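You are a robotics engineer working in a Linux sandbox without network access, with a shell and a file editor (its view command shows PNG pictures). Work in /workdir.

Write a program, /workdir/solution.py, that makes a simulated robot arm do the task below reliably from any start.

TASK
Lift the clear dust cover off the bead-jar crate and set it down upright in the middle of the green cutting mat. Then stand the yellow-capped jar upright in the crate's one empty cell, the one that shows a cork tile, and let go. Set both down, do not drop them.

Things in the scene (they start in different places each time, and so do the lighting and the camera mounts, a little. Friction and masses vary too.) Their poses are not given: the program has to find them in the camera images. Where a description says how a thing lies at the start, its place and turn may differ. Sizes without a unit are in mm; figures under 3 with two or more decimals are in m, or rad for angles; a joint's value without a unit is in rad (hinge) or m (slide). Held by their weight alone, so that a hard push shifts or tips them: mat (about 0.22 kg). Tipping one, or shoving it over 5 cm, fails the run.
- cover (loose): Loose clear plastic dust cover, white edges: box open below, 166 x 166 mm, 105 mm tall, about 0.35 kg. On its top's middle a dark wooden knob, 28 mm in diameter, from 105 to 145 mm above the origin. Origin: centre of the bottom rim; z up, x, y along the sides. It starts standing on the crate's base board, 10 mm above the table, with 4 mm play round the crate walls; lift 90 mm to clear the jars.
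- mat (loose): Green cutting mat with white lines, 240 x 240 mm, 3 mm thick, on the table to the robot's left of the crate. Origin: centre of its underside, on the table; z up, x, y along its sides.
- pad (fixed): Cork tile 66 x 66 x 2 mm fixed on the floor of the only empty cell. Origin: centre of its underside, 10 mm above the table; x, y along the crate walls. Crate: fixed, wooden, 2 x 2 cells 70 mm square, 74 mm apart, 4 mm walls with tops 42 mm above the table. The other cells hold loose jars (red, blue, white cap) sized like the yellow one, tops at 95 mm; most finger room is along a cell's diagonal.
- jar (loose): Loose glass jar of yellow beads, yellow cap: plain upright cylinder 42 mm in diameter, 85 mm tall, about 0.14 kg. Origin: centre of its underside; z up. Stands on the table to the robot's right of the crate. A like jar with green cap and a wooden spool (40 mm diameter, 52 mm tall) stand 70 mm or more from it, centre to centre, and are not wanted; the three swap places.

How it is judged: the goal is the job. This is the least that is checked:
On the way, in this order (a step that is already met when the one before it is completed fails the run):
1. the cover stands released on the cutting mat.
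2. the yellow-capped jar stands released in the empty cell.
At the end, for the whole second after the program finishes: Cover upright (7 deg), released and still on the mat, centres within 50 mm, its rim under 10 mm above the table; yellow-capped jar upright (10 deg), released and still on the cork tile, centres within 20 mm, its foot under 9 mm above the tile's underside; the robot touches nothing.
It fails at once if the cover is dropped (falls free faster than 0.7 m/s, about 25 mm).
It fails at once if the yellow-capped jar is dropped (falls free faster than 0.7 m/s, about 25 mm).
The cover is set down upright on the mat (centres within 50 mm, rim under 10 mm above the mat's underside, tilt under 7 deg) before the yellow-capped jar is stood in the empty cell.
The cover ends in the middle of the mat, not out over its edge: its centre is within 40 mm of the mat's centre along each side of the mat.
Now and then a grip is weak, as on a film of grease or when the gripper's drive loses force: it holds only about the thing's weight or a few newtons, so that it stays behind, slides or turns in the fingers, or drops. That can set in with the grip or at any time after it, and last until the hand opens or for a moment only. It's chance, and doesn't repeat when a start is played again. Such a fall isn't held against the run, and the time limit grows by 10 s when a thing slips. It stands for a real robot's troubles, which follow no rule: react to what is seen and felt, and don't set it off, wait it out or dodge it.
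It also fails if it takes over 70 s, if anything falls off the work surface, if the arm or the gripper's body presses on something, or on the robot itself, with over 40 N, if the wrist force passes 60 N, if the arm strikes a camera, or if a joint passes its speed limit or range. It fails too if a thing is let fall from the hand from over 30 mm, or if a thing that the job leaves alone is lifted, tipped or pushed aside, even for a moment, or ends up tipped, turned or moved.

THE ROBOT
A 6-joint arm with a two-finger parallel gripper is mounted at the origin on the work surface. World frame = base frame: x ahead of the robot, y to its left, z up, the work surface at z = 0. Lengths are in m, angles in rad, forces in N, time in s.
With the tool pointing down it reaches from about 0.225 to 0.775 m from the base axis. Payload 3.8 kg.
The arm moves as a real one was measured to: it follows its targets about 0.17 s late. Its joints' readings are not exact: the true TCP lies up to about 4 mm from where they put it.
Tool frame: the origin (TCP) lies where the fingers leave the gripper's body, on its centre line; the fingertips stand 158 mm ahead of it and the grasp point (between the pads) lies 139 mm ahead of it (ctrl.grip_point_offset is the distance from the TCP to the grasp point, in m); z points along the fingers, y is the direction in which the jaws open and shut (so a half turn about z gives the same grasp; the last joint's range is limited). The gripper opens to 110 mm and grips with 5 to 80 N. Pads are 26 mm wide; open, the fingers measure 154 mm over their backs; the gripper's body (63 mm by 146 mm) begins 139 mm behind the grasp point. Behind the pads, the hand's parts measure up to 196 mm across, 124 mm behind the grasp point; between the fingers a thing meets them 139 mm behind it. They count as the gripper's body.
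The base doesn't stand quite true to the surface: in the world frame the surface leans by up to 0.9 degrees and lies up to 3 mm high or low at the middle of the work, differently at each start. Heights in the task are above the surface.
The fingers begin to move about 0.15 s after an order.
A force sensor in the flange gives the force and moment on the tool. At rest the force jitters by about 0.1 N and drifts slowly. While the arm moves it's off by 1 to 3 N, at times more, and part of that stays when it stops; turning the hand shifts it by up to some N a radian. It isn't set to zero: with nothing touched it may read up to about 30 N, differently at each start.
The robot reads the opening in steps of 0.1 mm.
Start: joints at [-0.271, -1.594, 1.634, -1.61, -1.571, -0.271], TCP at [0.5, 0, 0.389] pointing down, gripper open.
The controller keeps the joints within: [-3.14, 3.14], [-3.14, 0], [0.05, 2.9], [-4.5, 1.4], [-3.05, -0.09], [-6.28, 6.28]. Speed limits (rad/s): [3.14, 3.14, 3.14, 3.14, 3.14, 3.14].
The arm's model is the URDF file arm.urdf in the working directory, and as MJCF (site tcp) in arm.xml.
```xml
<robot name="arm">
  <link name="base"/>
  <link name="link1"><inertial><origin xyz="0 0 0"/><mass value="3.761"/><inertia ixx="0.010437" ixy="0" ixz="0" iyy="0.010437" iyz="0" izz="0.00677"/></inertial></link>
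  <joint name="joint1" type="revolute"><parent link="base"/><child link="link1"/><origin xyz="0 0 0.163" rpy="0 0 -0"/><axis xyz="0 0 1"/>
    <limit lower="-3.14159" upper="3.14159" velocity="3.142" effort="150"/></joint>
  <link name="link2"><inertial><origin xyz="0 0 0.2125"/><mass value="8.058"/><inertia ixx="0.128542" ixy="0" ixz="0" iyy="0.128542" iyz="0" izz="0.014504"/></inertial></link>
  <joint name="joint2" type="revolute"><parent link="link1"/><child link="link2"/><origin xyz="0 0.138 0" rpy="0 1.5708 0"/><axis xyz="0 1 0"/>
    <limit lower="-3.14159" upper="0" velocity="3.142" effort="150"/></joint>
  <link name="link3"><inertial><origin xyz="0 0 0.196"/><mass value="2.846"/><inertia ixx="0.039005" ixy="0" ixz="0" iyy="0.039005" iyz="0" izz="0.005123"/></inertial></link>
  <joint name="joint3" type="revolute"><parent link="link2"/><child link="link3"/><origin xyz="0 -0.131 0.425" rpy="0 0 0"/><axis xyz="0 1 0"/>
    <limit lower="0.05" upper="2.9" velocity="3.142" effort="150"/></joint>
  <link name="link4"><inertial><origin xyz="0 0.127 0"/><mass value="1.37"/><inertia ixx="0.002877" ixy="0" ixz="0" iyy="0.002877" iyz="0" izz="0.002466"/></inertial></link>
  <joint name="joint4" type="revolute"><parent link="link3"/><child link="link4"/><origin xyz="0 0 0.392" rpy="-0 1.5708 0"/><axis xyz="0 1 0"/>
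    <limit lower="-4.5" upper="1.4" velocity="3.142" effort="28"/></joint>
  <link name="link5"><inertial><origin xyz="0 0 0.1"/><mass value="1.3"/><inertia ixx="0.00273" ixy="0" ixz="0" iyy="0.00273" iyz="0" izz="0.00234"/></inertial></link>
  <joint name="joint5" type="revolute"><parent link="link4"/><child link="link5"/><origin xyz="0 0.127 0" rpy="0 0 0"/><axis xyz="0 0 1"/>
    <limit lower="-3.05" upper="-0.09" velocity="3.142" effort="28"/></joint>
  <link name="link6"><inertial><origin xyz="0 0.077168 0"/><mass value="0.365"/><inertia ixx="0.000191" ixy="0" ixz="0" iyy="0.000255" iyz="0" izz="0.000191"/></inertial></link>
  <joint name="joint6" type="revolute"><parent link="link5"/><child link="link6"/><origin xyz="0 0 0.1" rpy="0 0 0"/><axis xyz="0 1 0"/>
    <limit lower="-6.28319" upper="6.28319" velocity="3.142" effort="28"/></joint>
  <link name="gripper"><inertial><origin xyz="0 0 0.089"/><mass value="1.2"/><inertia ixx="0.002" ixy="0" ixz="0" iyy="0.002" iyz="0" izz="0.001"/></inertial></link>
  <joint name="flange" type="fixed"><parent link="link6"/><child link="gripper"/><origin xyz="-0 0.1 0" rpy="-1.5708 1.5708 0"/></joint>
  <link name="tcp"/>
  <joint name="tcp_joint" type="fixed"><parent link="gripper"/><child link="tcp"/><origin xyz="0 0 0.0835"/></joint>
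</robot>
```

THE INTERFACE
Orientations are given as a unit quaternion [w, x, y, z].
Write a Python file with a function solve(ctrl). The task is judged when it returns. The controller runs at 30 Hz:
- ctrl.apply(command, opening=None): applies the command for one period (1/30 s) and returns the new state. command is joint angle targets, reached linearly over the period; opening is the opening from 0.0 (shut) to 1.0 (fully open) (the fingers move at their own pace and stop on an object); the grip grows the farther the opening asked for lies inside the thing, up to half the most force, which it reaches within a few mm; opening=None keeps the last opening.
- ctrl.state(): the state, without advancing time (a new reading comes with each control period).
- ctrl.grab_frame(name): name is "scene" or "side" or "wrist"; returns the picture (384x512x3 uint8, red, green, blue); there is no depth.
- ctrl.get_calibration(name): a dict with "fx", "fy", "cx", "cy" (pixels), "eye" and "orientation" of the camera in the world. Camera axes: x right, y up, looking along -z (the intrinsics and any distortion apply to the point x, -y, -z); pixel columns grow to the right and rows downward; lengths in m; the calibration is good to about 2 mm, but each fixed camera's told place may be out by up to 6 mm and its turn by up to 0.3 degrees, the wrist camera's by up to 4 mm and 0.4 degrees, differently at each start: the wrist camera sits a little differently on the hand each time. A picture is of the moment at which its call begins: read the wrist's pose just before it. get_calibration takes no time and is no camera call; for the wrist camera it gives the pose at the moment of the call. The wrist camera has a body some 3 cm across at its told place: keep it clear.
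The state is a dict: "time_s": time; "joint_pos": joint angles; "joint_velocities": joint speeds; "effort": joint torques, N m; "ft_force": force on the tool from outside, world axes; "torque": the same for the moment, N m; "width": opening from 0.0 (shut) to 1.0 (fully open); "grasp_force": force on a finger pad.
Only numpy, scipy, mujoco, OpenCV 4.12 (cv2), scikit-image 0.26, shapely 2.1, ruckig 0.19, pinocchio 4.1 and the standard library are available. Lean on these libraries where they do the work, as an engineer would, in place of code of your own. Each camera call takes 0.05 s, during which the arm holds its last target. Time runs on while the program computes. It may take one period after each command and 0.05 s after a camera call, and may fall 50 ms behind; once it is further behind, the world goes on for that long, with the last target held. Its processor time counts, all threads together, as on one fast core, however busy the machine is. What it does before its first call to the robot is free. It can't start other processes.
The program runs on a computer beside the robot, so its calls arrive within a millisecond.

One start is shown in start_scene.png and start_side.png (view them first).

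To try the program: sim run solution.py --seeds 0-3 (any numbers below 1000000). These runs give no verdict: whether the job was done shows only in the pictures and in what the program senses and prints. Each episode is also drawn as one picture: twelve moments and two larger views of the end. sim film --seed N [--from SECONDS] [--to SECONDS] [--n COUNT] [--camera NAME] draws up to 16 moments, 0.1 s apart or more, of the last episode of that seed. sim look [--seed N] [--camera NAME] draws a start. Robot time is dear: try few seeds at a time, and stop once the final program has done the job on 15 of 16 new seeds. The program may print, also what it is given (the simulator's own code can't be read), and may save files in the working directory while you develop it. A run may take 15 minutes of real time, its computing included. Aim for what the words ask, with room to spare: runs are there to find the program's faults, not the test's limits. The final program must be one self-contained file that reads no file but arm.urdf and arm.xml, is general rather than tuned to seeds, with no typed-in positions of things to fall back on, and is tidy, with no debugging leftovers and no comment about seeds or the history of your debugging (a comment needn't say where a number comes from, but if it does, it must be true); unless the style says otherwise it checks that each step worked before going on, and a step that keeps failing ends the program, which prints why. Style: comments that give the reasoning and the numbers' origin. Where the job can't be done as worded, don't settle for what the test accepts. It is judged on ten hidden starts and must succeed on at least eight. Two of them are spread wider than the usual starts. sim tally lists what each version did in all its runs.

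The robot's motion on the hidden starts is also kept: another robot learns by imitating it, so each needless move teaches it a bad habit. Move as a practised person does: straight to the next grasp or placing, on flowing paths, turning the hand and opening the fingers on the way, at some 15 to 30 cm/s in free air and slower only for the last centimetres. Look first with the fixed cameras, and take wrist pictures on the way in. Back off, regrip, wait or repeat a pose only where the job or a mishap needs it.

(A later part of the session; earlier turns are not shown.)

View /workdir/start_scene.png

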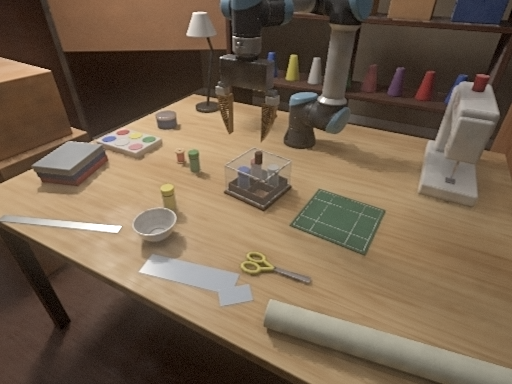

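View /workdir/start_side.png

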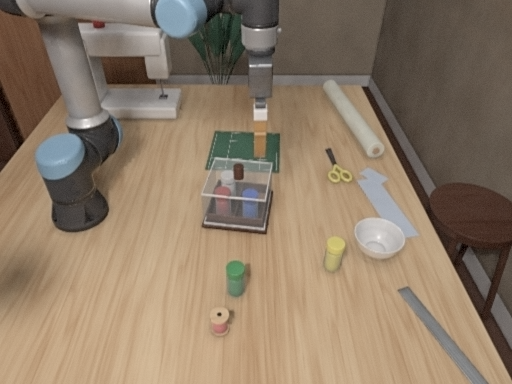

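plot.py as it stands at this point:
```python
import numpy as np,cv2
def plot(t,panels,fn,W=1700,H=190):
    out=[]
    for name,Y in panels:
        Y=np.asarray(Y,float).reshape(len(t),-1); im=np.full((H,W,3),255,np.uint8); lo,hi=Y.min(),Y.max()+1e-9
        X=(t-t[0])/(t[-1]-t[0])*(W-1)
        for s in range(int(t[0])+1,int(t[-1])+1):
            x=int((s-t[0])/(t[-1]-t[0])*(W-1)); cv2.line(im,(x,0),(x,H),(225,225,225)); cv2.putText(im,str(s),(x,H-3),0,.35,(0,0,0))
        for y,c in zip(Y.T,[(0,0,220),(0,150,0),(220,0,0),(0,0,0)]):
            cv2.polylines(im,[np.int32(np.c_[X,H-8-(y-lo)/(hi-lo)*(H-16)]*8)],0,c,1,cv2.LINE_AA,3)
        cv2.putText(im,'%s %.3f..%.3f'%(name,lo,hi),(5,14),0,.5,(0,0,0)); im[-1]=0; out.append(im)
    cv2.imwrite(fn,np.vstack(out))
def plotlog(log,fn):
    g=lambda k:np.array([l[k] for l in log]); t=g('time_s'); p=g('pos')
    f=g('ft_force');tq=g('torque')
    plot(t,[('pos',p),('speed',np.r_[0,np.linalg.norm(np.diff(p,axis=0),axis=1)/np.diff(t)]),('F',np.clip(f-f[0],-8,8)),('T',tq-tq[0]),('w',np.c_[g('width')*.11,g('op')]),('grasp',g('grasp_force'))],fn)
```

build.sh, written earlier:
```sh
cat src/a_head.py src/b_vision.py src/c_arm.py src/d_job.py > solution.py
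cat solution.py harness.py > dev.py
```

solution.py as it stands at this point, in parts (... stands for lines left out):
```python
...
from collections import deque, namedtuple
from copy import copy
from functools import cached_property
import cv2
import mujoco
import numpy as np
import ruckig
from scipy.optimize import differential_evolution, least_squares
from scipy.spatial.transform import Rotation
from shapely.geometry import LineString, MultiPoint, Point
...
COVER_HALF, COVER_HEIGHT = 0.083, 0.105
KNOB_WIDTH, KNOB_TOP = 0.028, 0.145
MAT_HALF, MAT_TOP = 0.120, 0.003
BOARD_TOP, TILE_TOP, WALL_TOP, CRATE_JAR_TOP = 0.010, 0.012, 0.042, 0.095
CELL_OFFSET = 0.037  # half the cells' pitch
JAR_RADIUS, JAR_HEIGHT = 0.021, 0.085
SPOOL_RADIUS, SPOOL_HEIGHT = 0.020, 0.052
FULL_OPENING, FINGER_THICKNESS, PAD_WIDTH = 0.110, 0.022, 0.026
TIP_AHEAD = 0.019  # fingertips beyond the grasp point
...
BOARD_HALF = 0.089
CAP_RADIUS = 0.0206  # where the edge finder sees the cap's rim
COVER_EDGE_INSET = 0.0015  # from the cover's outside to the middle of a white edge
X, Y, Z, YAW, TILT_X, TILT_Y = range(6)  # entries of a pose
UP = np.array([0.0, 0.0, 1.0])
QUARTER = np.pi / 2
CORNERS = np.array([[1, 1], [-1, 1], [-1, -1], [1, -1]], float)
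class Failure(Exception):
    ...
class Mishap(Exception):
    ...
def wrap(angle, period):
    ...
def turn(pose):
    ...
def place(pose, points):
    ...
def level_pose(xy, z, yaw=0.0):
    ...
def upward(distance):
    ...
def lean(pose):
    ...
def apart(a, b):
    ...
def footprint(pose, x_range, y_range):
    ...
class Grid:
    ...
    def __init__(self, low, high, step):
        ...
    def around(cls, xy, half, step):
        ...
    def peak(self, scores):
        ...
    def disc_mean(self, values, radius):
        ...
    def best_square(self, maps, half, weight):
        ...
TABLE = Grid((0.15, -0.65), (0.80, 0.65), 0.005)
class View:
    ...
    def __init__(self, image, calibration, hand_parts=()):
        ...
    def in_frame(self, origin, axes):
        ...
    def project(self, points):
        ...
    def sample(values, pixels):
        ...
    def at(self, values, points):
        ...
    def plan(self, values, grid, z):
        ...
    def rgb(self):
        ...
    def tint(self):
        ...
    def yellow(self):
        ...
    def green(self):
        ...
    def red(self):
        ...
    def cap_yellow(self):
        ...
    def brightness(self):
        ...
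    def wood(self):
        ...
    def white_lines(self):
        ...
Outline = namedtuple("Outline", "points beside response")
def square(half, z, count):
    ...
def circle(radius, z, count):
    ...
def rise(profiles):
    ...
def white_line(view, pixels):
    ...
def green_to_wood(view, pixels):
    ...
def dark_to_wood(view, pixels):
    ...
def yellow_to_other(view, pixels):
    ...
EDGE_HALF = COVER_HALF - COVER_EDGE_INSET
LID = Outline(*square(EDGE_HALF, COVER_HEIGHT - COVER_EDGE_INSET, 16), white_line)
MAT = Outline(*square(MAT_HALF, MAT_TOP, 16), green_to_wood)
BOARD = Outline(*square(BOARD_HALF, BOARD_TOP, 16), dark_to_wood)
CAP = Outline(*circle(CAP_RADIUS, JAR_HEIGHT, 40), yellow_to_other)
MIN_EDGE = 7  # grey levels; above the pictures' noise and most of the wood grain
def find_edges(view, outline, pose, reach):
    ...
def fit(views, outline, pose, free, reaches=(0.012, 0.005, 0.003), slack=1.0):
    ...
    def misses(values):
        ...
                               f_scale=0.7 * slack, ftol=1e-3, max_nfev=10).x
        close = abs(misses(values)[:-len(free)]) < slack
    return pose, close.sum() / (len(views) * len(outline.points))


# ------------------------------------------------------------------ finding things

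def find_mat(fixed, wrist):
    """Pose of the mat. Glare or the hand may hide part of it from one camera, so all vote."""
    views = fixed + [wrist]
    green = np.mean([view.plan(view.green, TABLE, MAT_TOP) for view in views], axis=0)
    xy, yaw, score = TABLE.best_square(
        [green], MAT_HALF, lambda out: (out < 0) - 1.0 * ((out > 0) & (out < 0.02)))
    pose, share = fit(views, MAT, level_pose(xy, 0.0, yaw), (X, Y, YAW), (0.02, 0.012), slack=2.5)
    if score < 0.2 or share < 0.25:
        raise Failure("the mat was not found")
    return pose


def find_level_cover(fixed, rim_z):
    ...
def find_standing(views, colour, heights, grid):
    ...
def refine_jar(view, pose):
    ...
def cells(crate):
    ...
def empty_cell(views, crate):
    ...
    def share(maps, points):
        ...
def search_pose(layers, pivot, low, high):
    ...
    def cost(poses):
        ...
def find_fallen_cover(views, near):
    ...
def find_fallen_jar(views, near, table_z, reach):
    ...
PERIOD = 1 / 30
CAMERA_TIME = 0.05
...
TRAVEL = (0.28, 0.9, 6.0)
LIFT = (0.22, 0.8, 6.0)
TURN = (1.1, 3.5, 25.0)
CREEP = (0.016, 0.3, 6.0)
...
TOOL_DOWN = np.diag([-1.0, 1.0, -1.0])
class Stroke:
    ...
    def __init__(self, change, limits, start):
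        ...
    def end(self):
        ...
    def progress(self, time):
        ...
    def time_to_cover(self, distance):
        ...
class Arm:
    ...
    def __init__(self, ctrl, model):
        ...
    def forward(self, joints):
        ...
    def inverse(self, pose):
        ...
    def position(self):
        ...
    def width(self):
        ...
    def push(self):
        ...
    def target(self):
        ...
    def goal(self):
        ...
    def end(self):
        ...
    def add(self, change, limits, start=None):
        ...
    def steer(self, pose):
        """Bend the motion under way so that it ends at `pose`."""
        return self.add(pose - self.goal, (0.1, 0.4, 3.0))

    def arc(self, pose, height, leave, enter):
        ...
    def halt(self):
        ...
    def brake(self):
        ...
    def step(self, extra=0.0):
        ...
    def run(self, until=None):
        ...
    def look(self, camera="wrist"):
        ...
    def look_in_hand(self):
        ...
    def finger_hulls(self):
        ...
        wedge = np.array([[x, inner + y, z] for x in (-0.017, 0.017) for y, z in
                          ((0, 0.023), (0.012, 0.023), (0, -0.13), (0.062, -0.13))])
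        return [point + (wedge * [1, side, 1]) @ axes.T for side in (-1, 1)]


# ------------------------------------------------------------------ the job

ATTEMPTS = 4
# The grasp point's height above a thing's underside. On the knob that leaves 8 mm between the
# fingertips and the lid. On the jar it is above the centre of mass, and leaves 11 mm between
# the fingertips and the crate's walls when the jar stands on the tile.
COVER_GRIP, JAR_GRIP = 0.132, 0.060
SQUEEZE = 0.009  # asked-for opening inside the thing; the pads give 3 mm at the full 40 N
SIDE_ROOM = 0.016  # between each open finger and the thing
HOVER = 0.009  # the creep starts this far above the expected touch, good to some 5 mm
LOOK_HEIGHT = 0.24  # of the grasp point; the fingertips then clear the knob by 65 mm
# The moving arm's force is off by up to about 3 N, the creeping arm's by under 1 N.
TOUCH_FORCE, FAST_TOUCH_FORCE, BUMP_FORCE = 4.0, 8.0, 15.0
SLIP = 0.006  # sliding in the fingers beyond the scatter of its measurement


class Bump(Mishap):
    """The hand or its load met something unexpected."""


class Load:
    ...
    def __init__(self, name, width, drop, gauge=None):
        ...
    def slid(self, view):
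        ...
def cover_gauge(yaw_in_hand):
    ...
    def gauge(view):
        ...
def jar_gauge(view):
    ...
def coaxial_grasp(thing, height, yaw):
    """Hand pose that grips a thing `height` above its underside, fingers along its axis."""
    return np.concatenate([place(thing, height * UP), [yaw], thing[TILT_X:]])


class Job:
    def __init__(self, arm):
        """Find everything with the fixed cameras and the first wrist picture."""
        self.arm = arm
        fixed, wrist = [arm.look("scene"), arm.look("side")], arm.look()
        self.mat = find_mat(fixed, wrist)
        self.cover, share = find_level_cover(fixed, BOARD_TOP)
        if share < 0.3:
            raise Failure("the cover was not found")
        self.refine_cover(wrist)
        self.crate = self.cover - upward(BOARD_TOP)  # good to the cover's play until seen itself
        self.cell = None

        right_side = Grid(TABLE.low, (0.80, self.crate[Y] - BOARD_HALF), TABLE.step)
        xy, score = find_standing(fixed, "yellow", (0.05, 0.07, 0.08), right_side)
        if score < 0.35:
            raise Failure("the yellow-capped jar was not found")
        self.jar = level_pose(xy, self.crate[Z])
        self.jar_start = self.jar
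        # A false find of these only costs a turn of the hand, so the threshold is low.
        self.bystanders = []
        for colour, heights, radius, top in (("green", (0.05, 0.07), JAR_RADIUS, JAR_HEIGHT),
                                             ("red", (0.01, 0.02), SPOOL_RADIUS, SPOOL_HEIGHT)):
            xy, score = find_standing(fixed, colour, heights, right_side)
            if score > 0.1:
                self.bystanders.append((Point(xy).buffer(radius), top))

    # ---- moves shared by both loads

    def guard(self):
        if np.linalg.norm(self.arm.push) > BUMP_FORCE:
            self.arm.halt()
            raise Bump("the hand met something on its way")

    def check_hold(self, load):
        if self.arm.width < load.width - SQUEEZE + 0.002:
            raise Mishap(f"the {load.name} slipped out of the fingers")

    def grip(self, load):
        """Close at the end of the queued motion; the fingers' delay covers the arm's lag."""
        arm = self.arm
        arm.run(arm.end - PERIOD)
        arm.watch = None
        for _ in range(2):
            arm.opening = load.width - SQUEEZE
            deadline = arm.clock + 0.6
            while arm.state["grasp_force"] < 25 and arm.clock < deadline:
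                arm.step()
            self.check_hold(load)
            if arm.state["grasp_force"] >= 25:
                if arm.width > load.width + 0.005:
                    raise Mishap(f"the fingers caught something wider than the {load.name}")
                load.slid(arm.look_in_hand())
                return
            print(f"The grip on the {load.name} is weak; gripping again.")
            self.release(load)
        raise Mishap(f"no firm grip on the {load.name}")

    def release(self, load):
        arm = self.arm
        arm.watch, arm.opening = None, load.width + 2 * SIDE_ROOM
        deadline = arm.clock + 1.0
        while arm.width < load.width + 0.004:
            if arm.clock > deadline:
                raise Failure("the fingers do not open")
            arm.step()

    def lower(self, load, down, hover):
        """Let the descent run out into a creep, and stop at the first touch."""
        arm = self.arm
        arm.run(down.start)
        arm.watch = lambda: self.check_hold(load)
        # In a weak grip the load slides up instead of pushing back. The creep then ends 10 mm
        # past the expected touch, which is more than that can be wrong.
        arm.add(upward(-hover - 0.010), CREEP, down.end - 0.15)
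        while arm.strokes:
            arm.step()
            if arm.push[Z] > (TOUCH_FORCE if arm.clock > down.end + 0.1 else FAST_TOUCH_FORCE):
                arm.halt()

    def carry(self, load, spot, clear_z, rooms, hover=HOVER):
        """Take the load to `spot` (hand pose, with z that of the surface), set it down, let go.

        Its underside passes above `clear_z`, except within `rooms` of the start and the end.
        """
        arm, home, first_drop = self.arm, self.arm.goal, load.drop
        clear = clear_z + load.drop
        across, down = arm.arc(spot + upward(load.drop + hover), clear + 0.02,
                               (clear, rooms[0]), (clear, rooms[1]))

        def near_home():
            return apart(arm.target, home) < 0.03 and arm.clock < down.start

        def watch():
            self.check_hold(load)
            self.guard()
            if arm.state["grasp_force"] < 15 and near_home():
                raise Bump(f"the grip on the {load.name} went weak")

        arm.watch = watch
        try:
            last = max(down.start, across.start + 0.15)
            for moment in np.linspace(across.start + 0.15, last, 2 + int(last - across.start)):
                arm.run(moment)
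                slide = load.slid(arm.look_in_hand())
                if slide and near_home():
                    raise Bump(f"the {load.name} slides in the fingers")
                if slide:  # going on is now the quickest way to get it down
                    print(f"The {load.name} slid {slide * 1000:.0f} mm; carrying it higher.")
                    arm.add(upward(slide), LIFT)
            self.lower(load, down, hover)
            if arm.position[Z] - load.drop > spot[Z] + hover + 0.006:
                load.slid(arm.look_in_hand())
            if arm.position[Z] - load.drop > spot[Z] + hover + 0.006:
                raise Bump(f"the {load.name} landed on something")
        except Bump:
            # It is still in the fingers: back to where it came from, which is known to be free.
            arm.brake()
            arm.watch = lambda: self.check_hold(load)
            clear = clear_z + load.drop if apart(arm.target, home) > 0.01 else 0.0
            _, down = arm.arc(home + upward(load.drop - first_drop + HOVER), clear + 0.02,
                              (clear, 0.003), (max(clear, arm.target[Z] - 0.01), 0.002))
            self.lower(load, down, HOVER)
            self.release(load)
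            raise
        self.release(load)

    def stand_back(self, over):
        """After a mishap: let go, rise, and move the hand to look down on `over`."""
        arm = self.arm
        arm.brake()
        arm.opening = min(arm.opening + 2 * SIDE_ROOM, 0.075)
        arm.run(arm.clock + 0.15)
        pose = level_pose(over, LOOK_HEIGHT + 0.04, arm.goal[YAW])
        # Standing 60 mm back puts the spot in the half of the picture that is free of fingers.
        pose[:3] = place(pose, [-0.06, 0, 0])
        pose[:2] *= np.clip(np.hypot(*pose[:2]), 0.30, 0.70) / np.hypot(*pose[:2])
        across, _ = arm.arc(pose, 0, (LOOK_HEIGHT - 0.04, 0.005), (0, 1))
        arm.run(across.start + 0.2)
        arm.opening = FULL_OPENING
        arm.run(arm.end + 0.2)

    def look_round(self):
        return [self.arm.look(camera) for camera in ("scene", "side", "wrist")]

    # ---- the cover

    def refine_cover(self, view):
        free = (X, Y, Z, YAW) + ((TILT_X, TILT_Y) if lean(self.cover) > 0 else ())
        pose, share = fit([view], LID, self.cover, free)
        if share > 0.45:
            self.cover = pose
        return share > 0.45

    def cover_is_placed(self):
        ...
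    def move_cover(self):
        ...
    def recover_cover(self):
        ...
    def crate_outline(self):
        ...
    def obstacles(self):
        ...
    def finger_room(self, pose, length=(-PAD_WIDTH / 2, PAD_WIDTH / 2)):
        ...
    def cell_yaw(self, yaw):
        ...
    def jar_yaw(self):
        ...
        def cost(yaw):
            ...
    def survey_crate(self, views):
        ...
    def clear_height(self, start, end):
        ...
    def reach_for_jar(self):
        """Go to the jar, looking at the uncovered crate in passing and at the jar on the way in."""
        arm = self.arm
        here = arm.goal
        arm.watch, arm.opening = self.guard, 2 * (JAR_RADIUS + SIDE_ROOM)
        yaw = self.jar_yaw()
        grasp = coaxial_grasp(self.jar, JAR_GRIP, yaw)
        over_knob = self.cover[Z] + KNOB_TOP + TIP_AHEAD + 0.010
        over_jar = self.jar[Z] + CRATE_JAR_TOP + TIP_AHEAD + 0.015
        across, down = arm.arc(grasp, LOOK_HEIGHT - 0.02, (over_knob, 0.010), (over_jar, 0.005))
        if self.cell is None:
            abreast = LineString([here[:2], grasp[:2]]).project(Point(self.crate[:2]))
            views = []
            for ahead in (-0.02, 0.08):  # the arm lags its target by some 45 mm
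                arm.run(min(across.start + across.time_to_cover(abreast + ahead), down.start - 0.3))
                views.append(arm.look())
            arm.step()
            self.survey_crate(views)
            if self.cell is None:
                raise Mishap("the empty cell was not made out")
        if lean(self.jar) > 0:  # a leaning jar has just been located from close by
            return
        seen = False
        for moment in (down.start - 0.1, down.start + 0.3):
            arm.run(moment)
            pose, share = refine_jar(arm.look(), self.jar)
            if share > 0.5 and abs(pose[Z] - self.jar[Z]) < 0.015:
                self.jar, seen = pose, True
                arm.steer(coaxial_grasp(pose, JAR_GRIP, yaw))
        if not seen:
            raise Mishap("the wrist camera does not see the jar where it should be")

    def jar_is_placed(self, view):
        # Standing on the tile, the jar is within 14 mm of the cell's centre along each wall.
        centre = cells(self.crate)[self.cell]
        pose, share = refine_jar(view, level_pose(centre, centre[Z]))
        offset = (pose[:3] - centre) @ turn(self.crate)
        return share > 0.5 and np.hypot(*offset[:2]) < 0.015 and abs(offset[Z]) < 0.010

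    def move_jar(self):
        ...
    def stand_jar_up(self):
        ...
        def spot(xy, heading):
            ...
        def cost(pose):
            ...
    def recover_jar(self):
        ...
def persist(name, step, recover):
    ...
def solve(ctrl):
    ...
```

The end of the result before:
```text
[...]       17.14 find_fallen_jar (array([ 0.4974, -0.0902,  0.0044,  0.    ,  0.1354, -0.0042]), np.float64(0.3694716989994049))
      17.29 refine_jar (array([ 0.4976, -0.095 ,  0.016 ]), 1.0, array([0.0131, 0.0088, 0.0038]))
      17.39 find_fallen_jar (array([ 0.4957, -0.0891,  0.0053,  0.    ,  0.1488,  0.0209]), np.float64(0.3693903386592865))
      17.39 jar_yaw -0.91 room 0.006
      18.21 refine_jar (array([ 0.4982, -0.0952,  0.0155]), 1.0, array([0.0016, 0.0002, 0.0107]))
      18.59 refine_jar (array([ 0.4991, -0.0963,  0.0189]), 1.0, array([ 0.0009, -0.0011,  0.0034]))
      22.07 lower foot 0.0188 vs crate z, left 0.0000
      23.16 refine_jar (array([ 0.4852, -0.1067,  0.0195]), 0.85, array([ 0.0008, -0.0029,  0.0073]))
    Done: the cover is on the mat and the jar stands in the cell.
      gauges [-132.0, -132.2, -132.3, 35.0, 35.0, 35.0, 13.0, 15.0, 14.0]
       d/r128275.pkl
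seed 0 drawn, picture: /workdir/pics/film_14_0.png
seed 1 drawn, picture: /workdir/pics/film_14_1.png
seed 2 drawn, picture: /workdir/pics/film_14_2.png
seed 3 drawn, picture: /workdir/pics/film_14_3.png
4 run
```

```bash
cd /workdir; cat > show.py <<'E'
import pickle,sys
from solution import *
def load(fn):
    log,fr=pickle.load(open(fn,'rb')); return log,[(n,s['time_s'],View(im,c,h)) for n,im,c,s,h in fr]
if __name__=='__main__':
    ims=[]
    for a in sys.argv[1:]:
        fn,t0,t1=a.split(':')[:3]; cams=a.split(':')[3:] or ['wrist']
        for n,t,v in load('d/r%s.pkl'%fn)[1]:
            if n in cams and float(t0)<=t<=float(t1):
                im=(v.image[:,:,::-1]*(.75+.25*v.clear[...,None])).astype(np.uint8); cv2.putText(im,'%s %.2f'%(fn,t),(5,20),0,.6,(255,0,0),2); ims.append(im)
    ims+=[ims[0]*0]*(-len(ims)%3)
    cv2.imwrite('m.png',np.vstack([np.hstack(ims[i:i+3]) for i in range(0,len(ims),3)]))
E
python show.py 129199:5:9.3 128275:6.3:8.7 128542:6.8:7.4 127469:11.5:12
```

View /workdir/m.png

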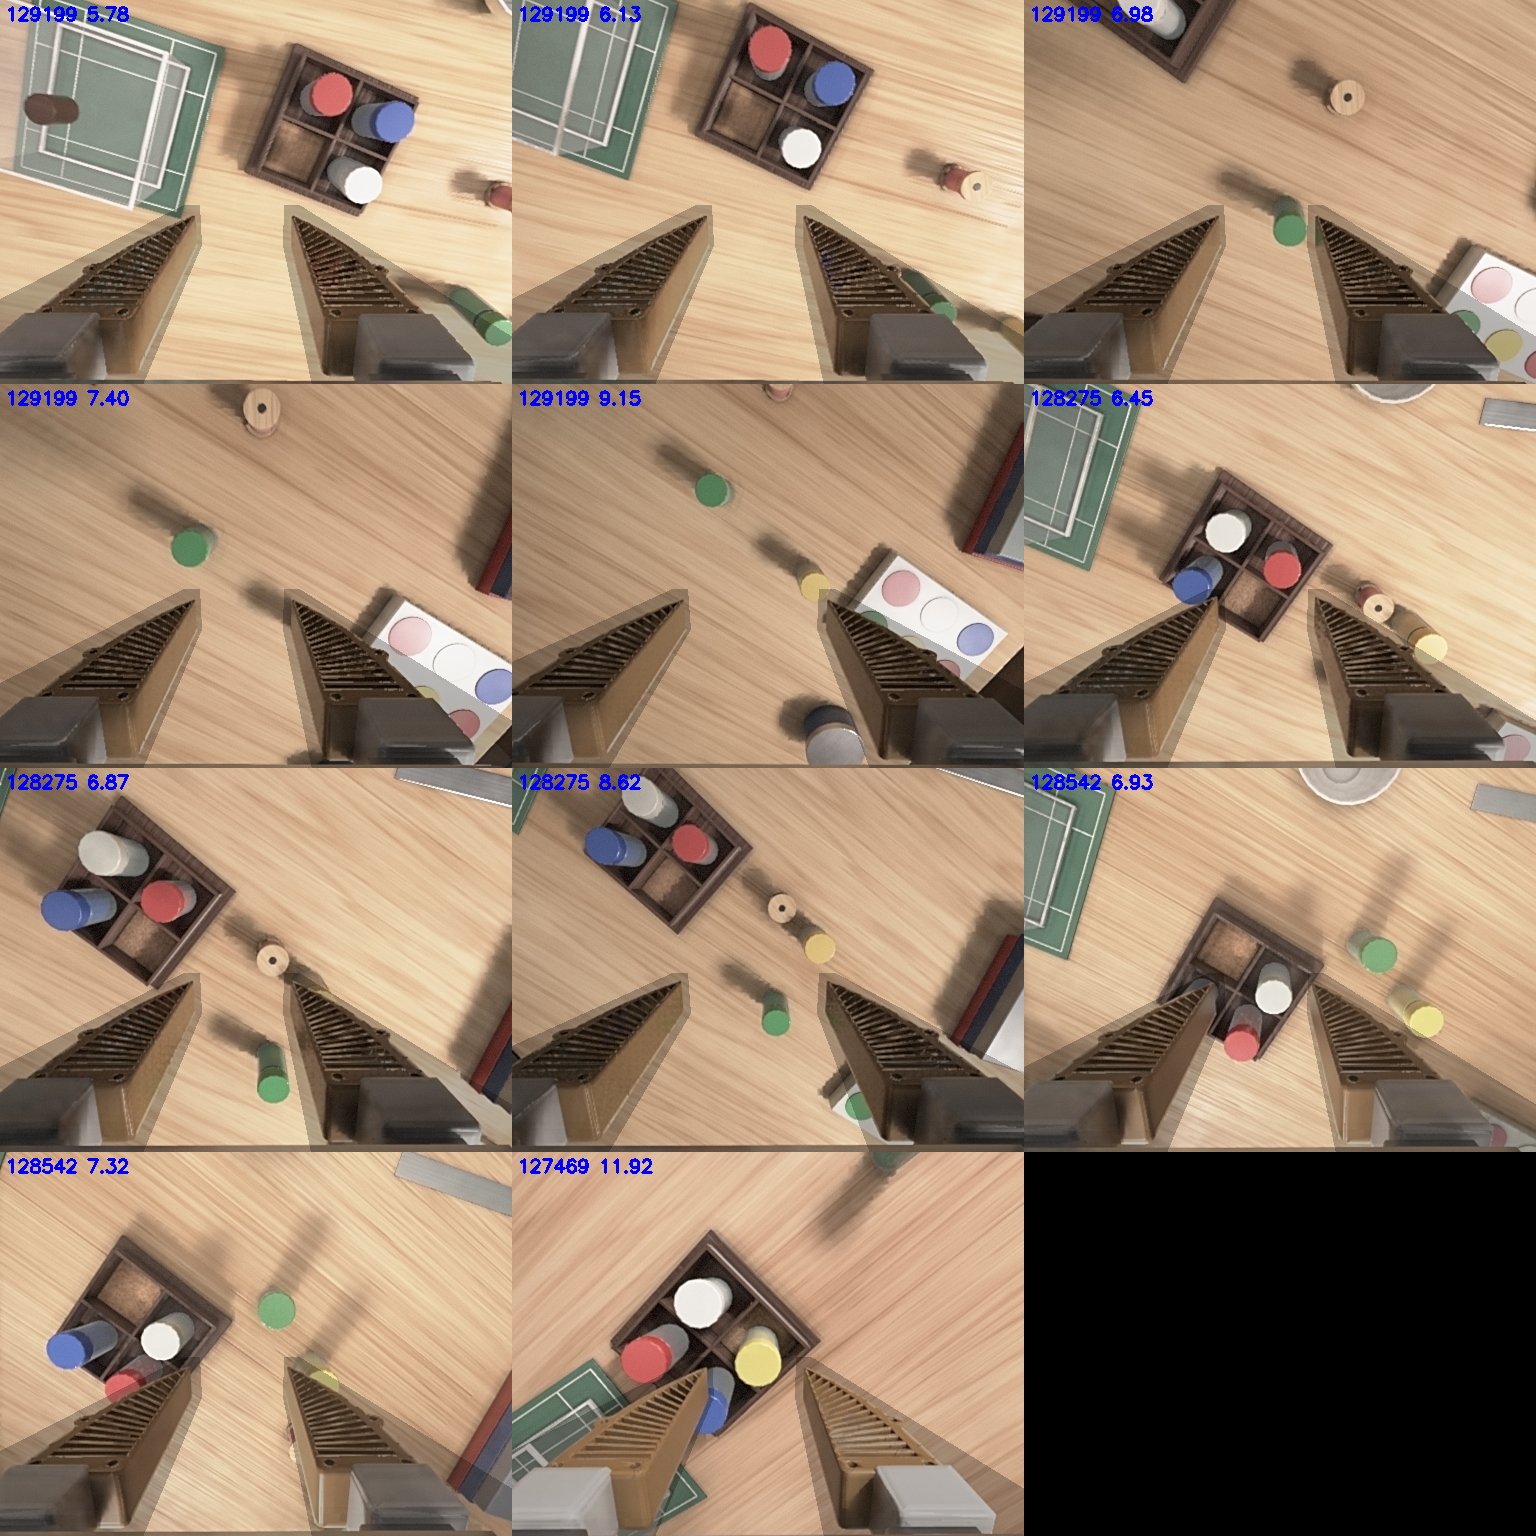

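```bash
cd /workdir; cat > ed.py <<'E'
def sub(f,a,b):
    f='src/'+f+'.py'; s=open(f).read(); assert s.count(a)==1,(f,a,s.count(a)); open(f,'w').write(s.replace(a,b))
def between(f,a,b,new):
    f='src/'+f+'.py'; s=open(f).read(); i=s.index(a); j=s.index(b,i); open(f,'w').write(s[:i]+new+s[j:])
E
python - <<'E'
from ed import *
between('d_job','        fixed, wrist = [arm','    # ---- moves shared','''        fixed, wrist = [arm.look(camera) for camera in FIXED_CAMERAS], arm.look()
        self.cover, share = find_level_cover(fixed, BOARD_TOP)
        if share < 0.3:
            raise Failure("the cover was not found")
        self.refine_cover(wrist)
        self.crate = self.cover - upward(BOARD_TOP)  # good to the cover's play until seen itself
        self.cell = None
        # Each fixed camera is shifted until it sees the lid where the wrist camera does, which
        # takes out most of its calibration error.
        for view in fixed:
            seen, share = fit([view], LID, self.cover, (X, Y), (0.02, 0.008), slack=1.5)
            if share > 0.4:
                view.eye = view.eye + (self.cover - seen)[:3]
        self.first_views = fixed
        self.mat = find_mat(fixed, wrist, self.crate[Z])

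        right_side = Grid(TABLE.low, (0.80, self.crate[Y] - BOARD_HALF), TABLE.step)
        xy, score = find_standing(fixed, "yellow", self.crate[Z] + JAR_LEVELS, right_side)
        if score < 0.35:
            raise Failure("the yellow-capped jar was not found")
        self.jar = self.jar_start = level_pose(xy, self.crate[Z])
        # The spool is low enough to matter only beside the yellow jar, and is often half hidden.
        # A false find costs no more than a turn of the hand, so the threshold is low.
        self.bystanders = []
        for colour, heights, grid, radius, top in (
                ("green", JAR_LEVELS, right_side, JAR_RADIUS, JAR_HEIGHT),
                ("red", THREAD_LEVELS, Grid.around(xy, 0.11, 0.005), SPOOL_RADIUS, SPOOL_HEIGHT)):
            xy, score = find_standing(fixed, colour, self.crate[Z] + heights, grid)
            if score > 0.06:
                self.bystanders.append((Point(xy).buffer(radius), top))

''')
sub('d_job','ATTEMPTS = 4\n','''ATTEMPTS = 4
FIXED_CAMERAS = ("scene", "side")
# Heights at which a jar, and the spool's red thread, show their colour from the side.
JAR_LEVELS, THREAD_LEVELS = np.array([0.05, 0.07, 0.08]), np.array([0.01, 0.02])
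''')
sub('d_job','SLIP = 0.006','SLIP = 0.007')
between('d_job','    def look_round','    # ---- the cover','''    def look_round(self):
        views = [self.arm.look(camera) for camera in FIXED_CAMERAS]
        for view, first in zip(views, self.first_views):
            view.eye = first.eye
        return views + [self.arm.look()]

''')
sub('b_vision','def find_mat(fixed, wrist)','def find_mat(fixed, wrist, table_z)')
sub('b_vision','TABLE, MAT_TOP) for','TABLE, table_z) for')
sub('b_vision','''    pose, share = fit(views, MAT, level_pose(xy, 0.0, yaw), (X, Y, YAW), (0.02, 0.012), slack=2.5)''','''    pose, share = fit(views, MAT, level_pose(xy, table_z, yaw), (X, Y, YAW), (0.02, 0.012), 2.5)''')
between('d_job','        over_jar = self.jar','        if self.cell is None:','''        # Being nearly in line 100 mm above the cap leaves time to act on a picture from there.
        in_line = (self.jar[Z] + JAR_HEIGHT + 0.10, 0.015)
        across, down = arm.arc(grasp, LOOK_HEIGHT - 0.02, (over_knob, 0.010), in_line)
''')
between('d_job','        seen = False\n','    def jar_is_placed','''        # The cap comes into view between the fingers in the last 25 mm of the way across.
        while apart(arm.position, grasp) > 0.025 and arm.strokes:
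            arm.step()
        for _ in range(2):
            pose, share = refine_jar(arm.look(), self.jar)
            if share > 0.55 and abs(pose[Z] - self.jar[Z]) < 0.015:
                # The cap's size gives its height to some 4 mm, about as well as it was known.
                self.jar = pose + upward((self.jar[Z] - pose[Z]) / 2)
                arm.steer(coaxial_grasp(self.jar, JAR_GRIP, yaw))
                return
        raise Mishap("the wrist camera does not see the jar where it should be")

''')
sub('d_job','np.hypot(*offset[:2]) < 0.015 and abs(offset[Z]) < 0.010','np.hypot(*offset[:2]) < 0.016 and abs(offset[Z]) < 0.015')
sub('c_arm','(0.1, 0.4, 3.0))','NUDGE)')
sub('c_arm','CREEP = (','NUDGE = (0.1, 0.6, 6.0)\nCREEP = (')
E
cat >> harness.py <<'E'
INJ=eval(open('inj.txt').read()) if os.path.exists('inj.txt') else {}
def INJECT(P,o):
    key=int(P.fr[0][2]['eye'][0]*1e5)
    if key not in INJ or not P.log: return o
    what,delay,dur=INJ[key]; t=P.log[-1]['time_s']; w=dict(cover=.028,jar=.042)[what]
    if not hasattr(P,'t0') and P.log[-1]['grasp_force']>25 and abs(P.log[-1]['width']*.11-w)<.005: P.t0=t
    if hasattr(P,'t0') and delay<t-P.t0<delay+dur: return (w+.003)/.11
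    return o
E
echo "{127469:('jar',1.0,.35),128542:('cover',1.3,.35)}" > inj.txt; sh build.sh; sim run dev.py --seeds 0-3
```

```text
seed 0: ran (20.36 s, 0.26 s of it while the program computed)
  peaks (forces smoothed over 0.04 s; joint_speed as a share of its limit): {'wrist_N': 24.81, 'joint_speed': 0.3}
  printed:
      0.25 __init__ (array([ 0.4264,  0.2977,  0.0049, -0.1214]), array([0.4527, 0.0275, 0.0149, 0.1062]), array([ 0.355, -0.355]), [array([ 0.49, -0.25])])
      4.18 lower foot 0.0055 vs crate z, left 0.0000
      4.43 move_cover [-0.     -0.0002  0.0044 -0.002   0.0099  0.0071]
      4.43 jar_yaw -0.68 room 0.090
      6.13 survey_crate (array([0.4529, 0.0316, 0.0049, 0.106 ]), np.int64(2))
      7.38 refine_jar (array([ 0.3605, -0.3557,  0.005 ]), 0.975, array([ 0.0055, -0.0007,  0.0001]))
    While moving the jar: the jar slipped out of the fingers.
      11.83 refine_jar (array([ 0.37  , -0.0591,  0.0169]), 0.0, array([-0.05, -0.05,  0.  ]))
      11.93 find_fallen_jar (array([ 0.3884, -0.1875, -0.0023,  0.    , -0.1305,  0.0746]), np.float64(0.5174822807312012))
      13.65 refine_jar (array([ 0.37  , -0.0591,  0.0169]), 0.0, array([-0.05, -0.05,  0.  ]))
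      13.71 find_fallen_jar (array([ 0.3887, -0.1797, -0.0038,  0.    , -0.0216,  0.0586]), np.float64(0.531657874584198))
      13.71 jar_yaw -0.68 room 0.063
      14.32 refine_jar (array([ 0.3947, -0.1803,  0.005 ]), 1.0, array([ 0.0035, -0.0015,  0.0089]))
      17.98 lower foot 0.0092 vs crate z, left 0.0000
      19.06 refine_jar (array([ 0.4214, -0.0125,  0.0239]), 0.8, array([ 0.0014, -0.0035,  0.007 ]))
    Done: the cover is on the mat and the jar stands in the cell.
      gauges [-132.7, -132.8, -133.2, 23.0, 22.0, 22.0, None, 26.0, 25.0, 25.0]
       d/r127469.pkl
seed 1: ran (18.77 s, 0.32 s of it while the program computed)
  peaks (forces smoothed over 0.04 s; joint_speed as a share of its limit): {'wrist_N': 23.57, 'joint_speed': 0.25}
  printed:
      0.24 __init__ (array([0.4738, 0.2413, 0.0023, 0.1099]), array([ 0.4642, -0.1171,  0.0123, -0.0194]), array([ 0.565, -0.335]), [array([ 0.605, -0.24 ]), array([ 0.47, -0.39])])
    While moving the cover: the cover slipped out of the fingers.
      5.47 find_fallen_cover [ 0.4758  0.0642 -0.0013 -0.0293  0.0141  0.0182]
      5.47 recover_cover (array([ 0.4748,  0.0652,  0.0015, -0.0227,  0.    ,  0.    ]), False)
      9.67 lower foot 0.0008 vs crate z, left 0.0000
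      9.92 move_cover [-0.002   0.0011  0.002  -0.0009 -0.0195  0.0168]
      9.92 jar_yaw 0.77 room 0.061
      11.88 survey_crate (array([ 0.4627, -0.1178,  0.0023, -0.0267]), np.int64(0))
      12.63 refine_jar (array([ 0.5627, -0.3341,  0.0035]), 1.0, array([-0.0023,  0.0009,  0.0012]))
      16.38 lower foot 0.0133 vs crate z, left 0.0000
      17.47 refine_jar (array([ 0.4999, -0.0797,  0.0195]), 0.975, array([-0.0008,  0.0021,  0.0052]))
    Done: the cover is on the mat and the jar stands in the cell.
      gauges [-132.5, -132.7, -132.9, -133.7, -130.8, -130.8, -130.8, 25.0, 21.0, 20.0]
       d/r128542.pkl
seed 2: ran (14.9 s, 0.1 s of it while the program computed)
  peaks (forces smoothed over 0.04 s; joint_speed as a share of its limit): {'wrist_N': 14.95, 'joint_speed': 0.27}
  printed:
      0.25 __init__ (array([ 0.5749,  0.2966, -0.0007, -0.0948]), array([ 0.6043,  0.008 ,  0.0093, -0.1692]), array([ 0.375, -0.44 ]), [array([ 0.41 , -0.255])])
      4.25 lower foot 0.0062 vs crate z, left 0.0000
      4.50 move_cover [-0.0006 -0.0007  0.0062  0.0011  0.0071  0.0068]
      4.50 jar_yaw 0.62 room 0.121
      6.23 survey_crate (array([ 0.6047,  0.0087, -0.0007, -0.1692]), np.int64(1))
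      7.85 refine_jar (array([ 0.3768, -0.4509, -0.0072]), 0.8, array([ 0.0018, -0.0109, -0.0065]))
      12.52 lower foot 0.0146 vs crate z, left 0.0000
      13.60 refine_jar (array([0.5764, 0.0502, 0.0137]), 1.0, array([ 0.0019, -0.0012,  0.0024]))
    Done: the cover is on the mat and the jar stands in the cell.
      gauges [-132.2, -132.3, -132.5, 20.0, 20.0, 19.0, 20.0]
       d/r129199.pkl
seed 3: ran (13.12 s, 0.1 s of it while the program computed)
  peaks (forces smoothed over 0.04 s; joint_speed as a share of its limit): {'wrist_N': 18.11, 'joint_speed': 0.26}
  printed:
      0.25 __init__ (array([0.5305, 0.2444, 0.0002, 0.0296]), array([ 0.5245, -0.0734,  0.0102, -0.1253]), array([ 0.55, -0.32]), [array([ 0.425, -0.34 ]), array([ 0.565, -0.25 ])])
      4.38 lower foot 0.0047 vs crate z, left 0.0000
      4.63 move_cover [ 0.0003 -0.0002  0.0046 -0.0005  0.0024 -0.0022]
      4.63 jar_yaw 0.66 room 0.022
      6.50 survey_crate (array([ 0.5254, -0.0716,  0.0002, -0.1243]), np.int64(2))
      7.28 refine_jar (array([ 0.5462, -0.3249, -0.0035]), 1.0, array([-0.0038, -0.0049, -0.0036]))
      10.73 lower foot 0.0104 vs crate z, left 0.0000
      11.82 refine_jar (array([ 0.4852, -0.1036,  0.0115]), 1.0, array([ 0.0011,  0.0001, -0.0007]))
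    Done: the cover is on the mat and the jar stands in the cell.
      gauges [-132.0, -132.2, -132.3, 21.0, 21.0, 21.0]
       d/r128275.pkl
seed 0 drawn, picture: /workdir/pics/film_18_0.png
seed 1 drawn, picture: /workdir/pics/film_18_1.png
seed 2 drawn, picture: /workdir/pics/film_18_2.png
seed 3 drawn, picture: /workdir/pics/film_18_3.png
4 run
```

View /workdir/pics/film_18_1.png

```bash
cd /workdir; python -c "
import pickle;from plot import *
plotlog(pickle.load(open('d/r129199.pkl','rb'))[0],'pl.png')"; python show.py 129199:7.5:14 128542:12.5:15.5 
```

View /workdir/pl.png

View /workdir/m.png

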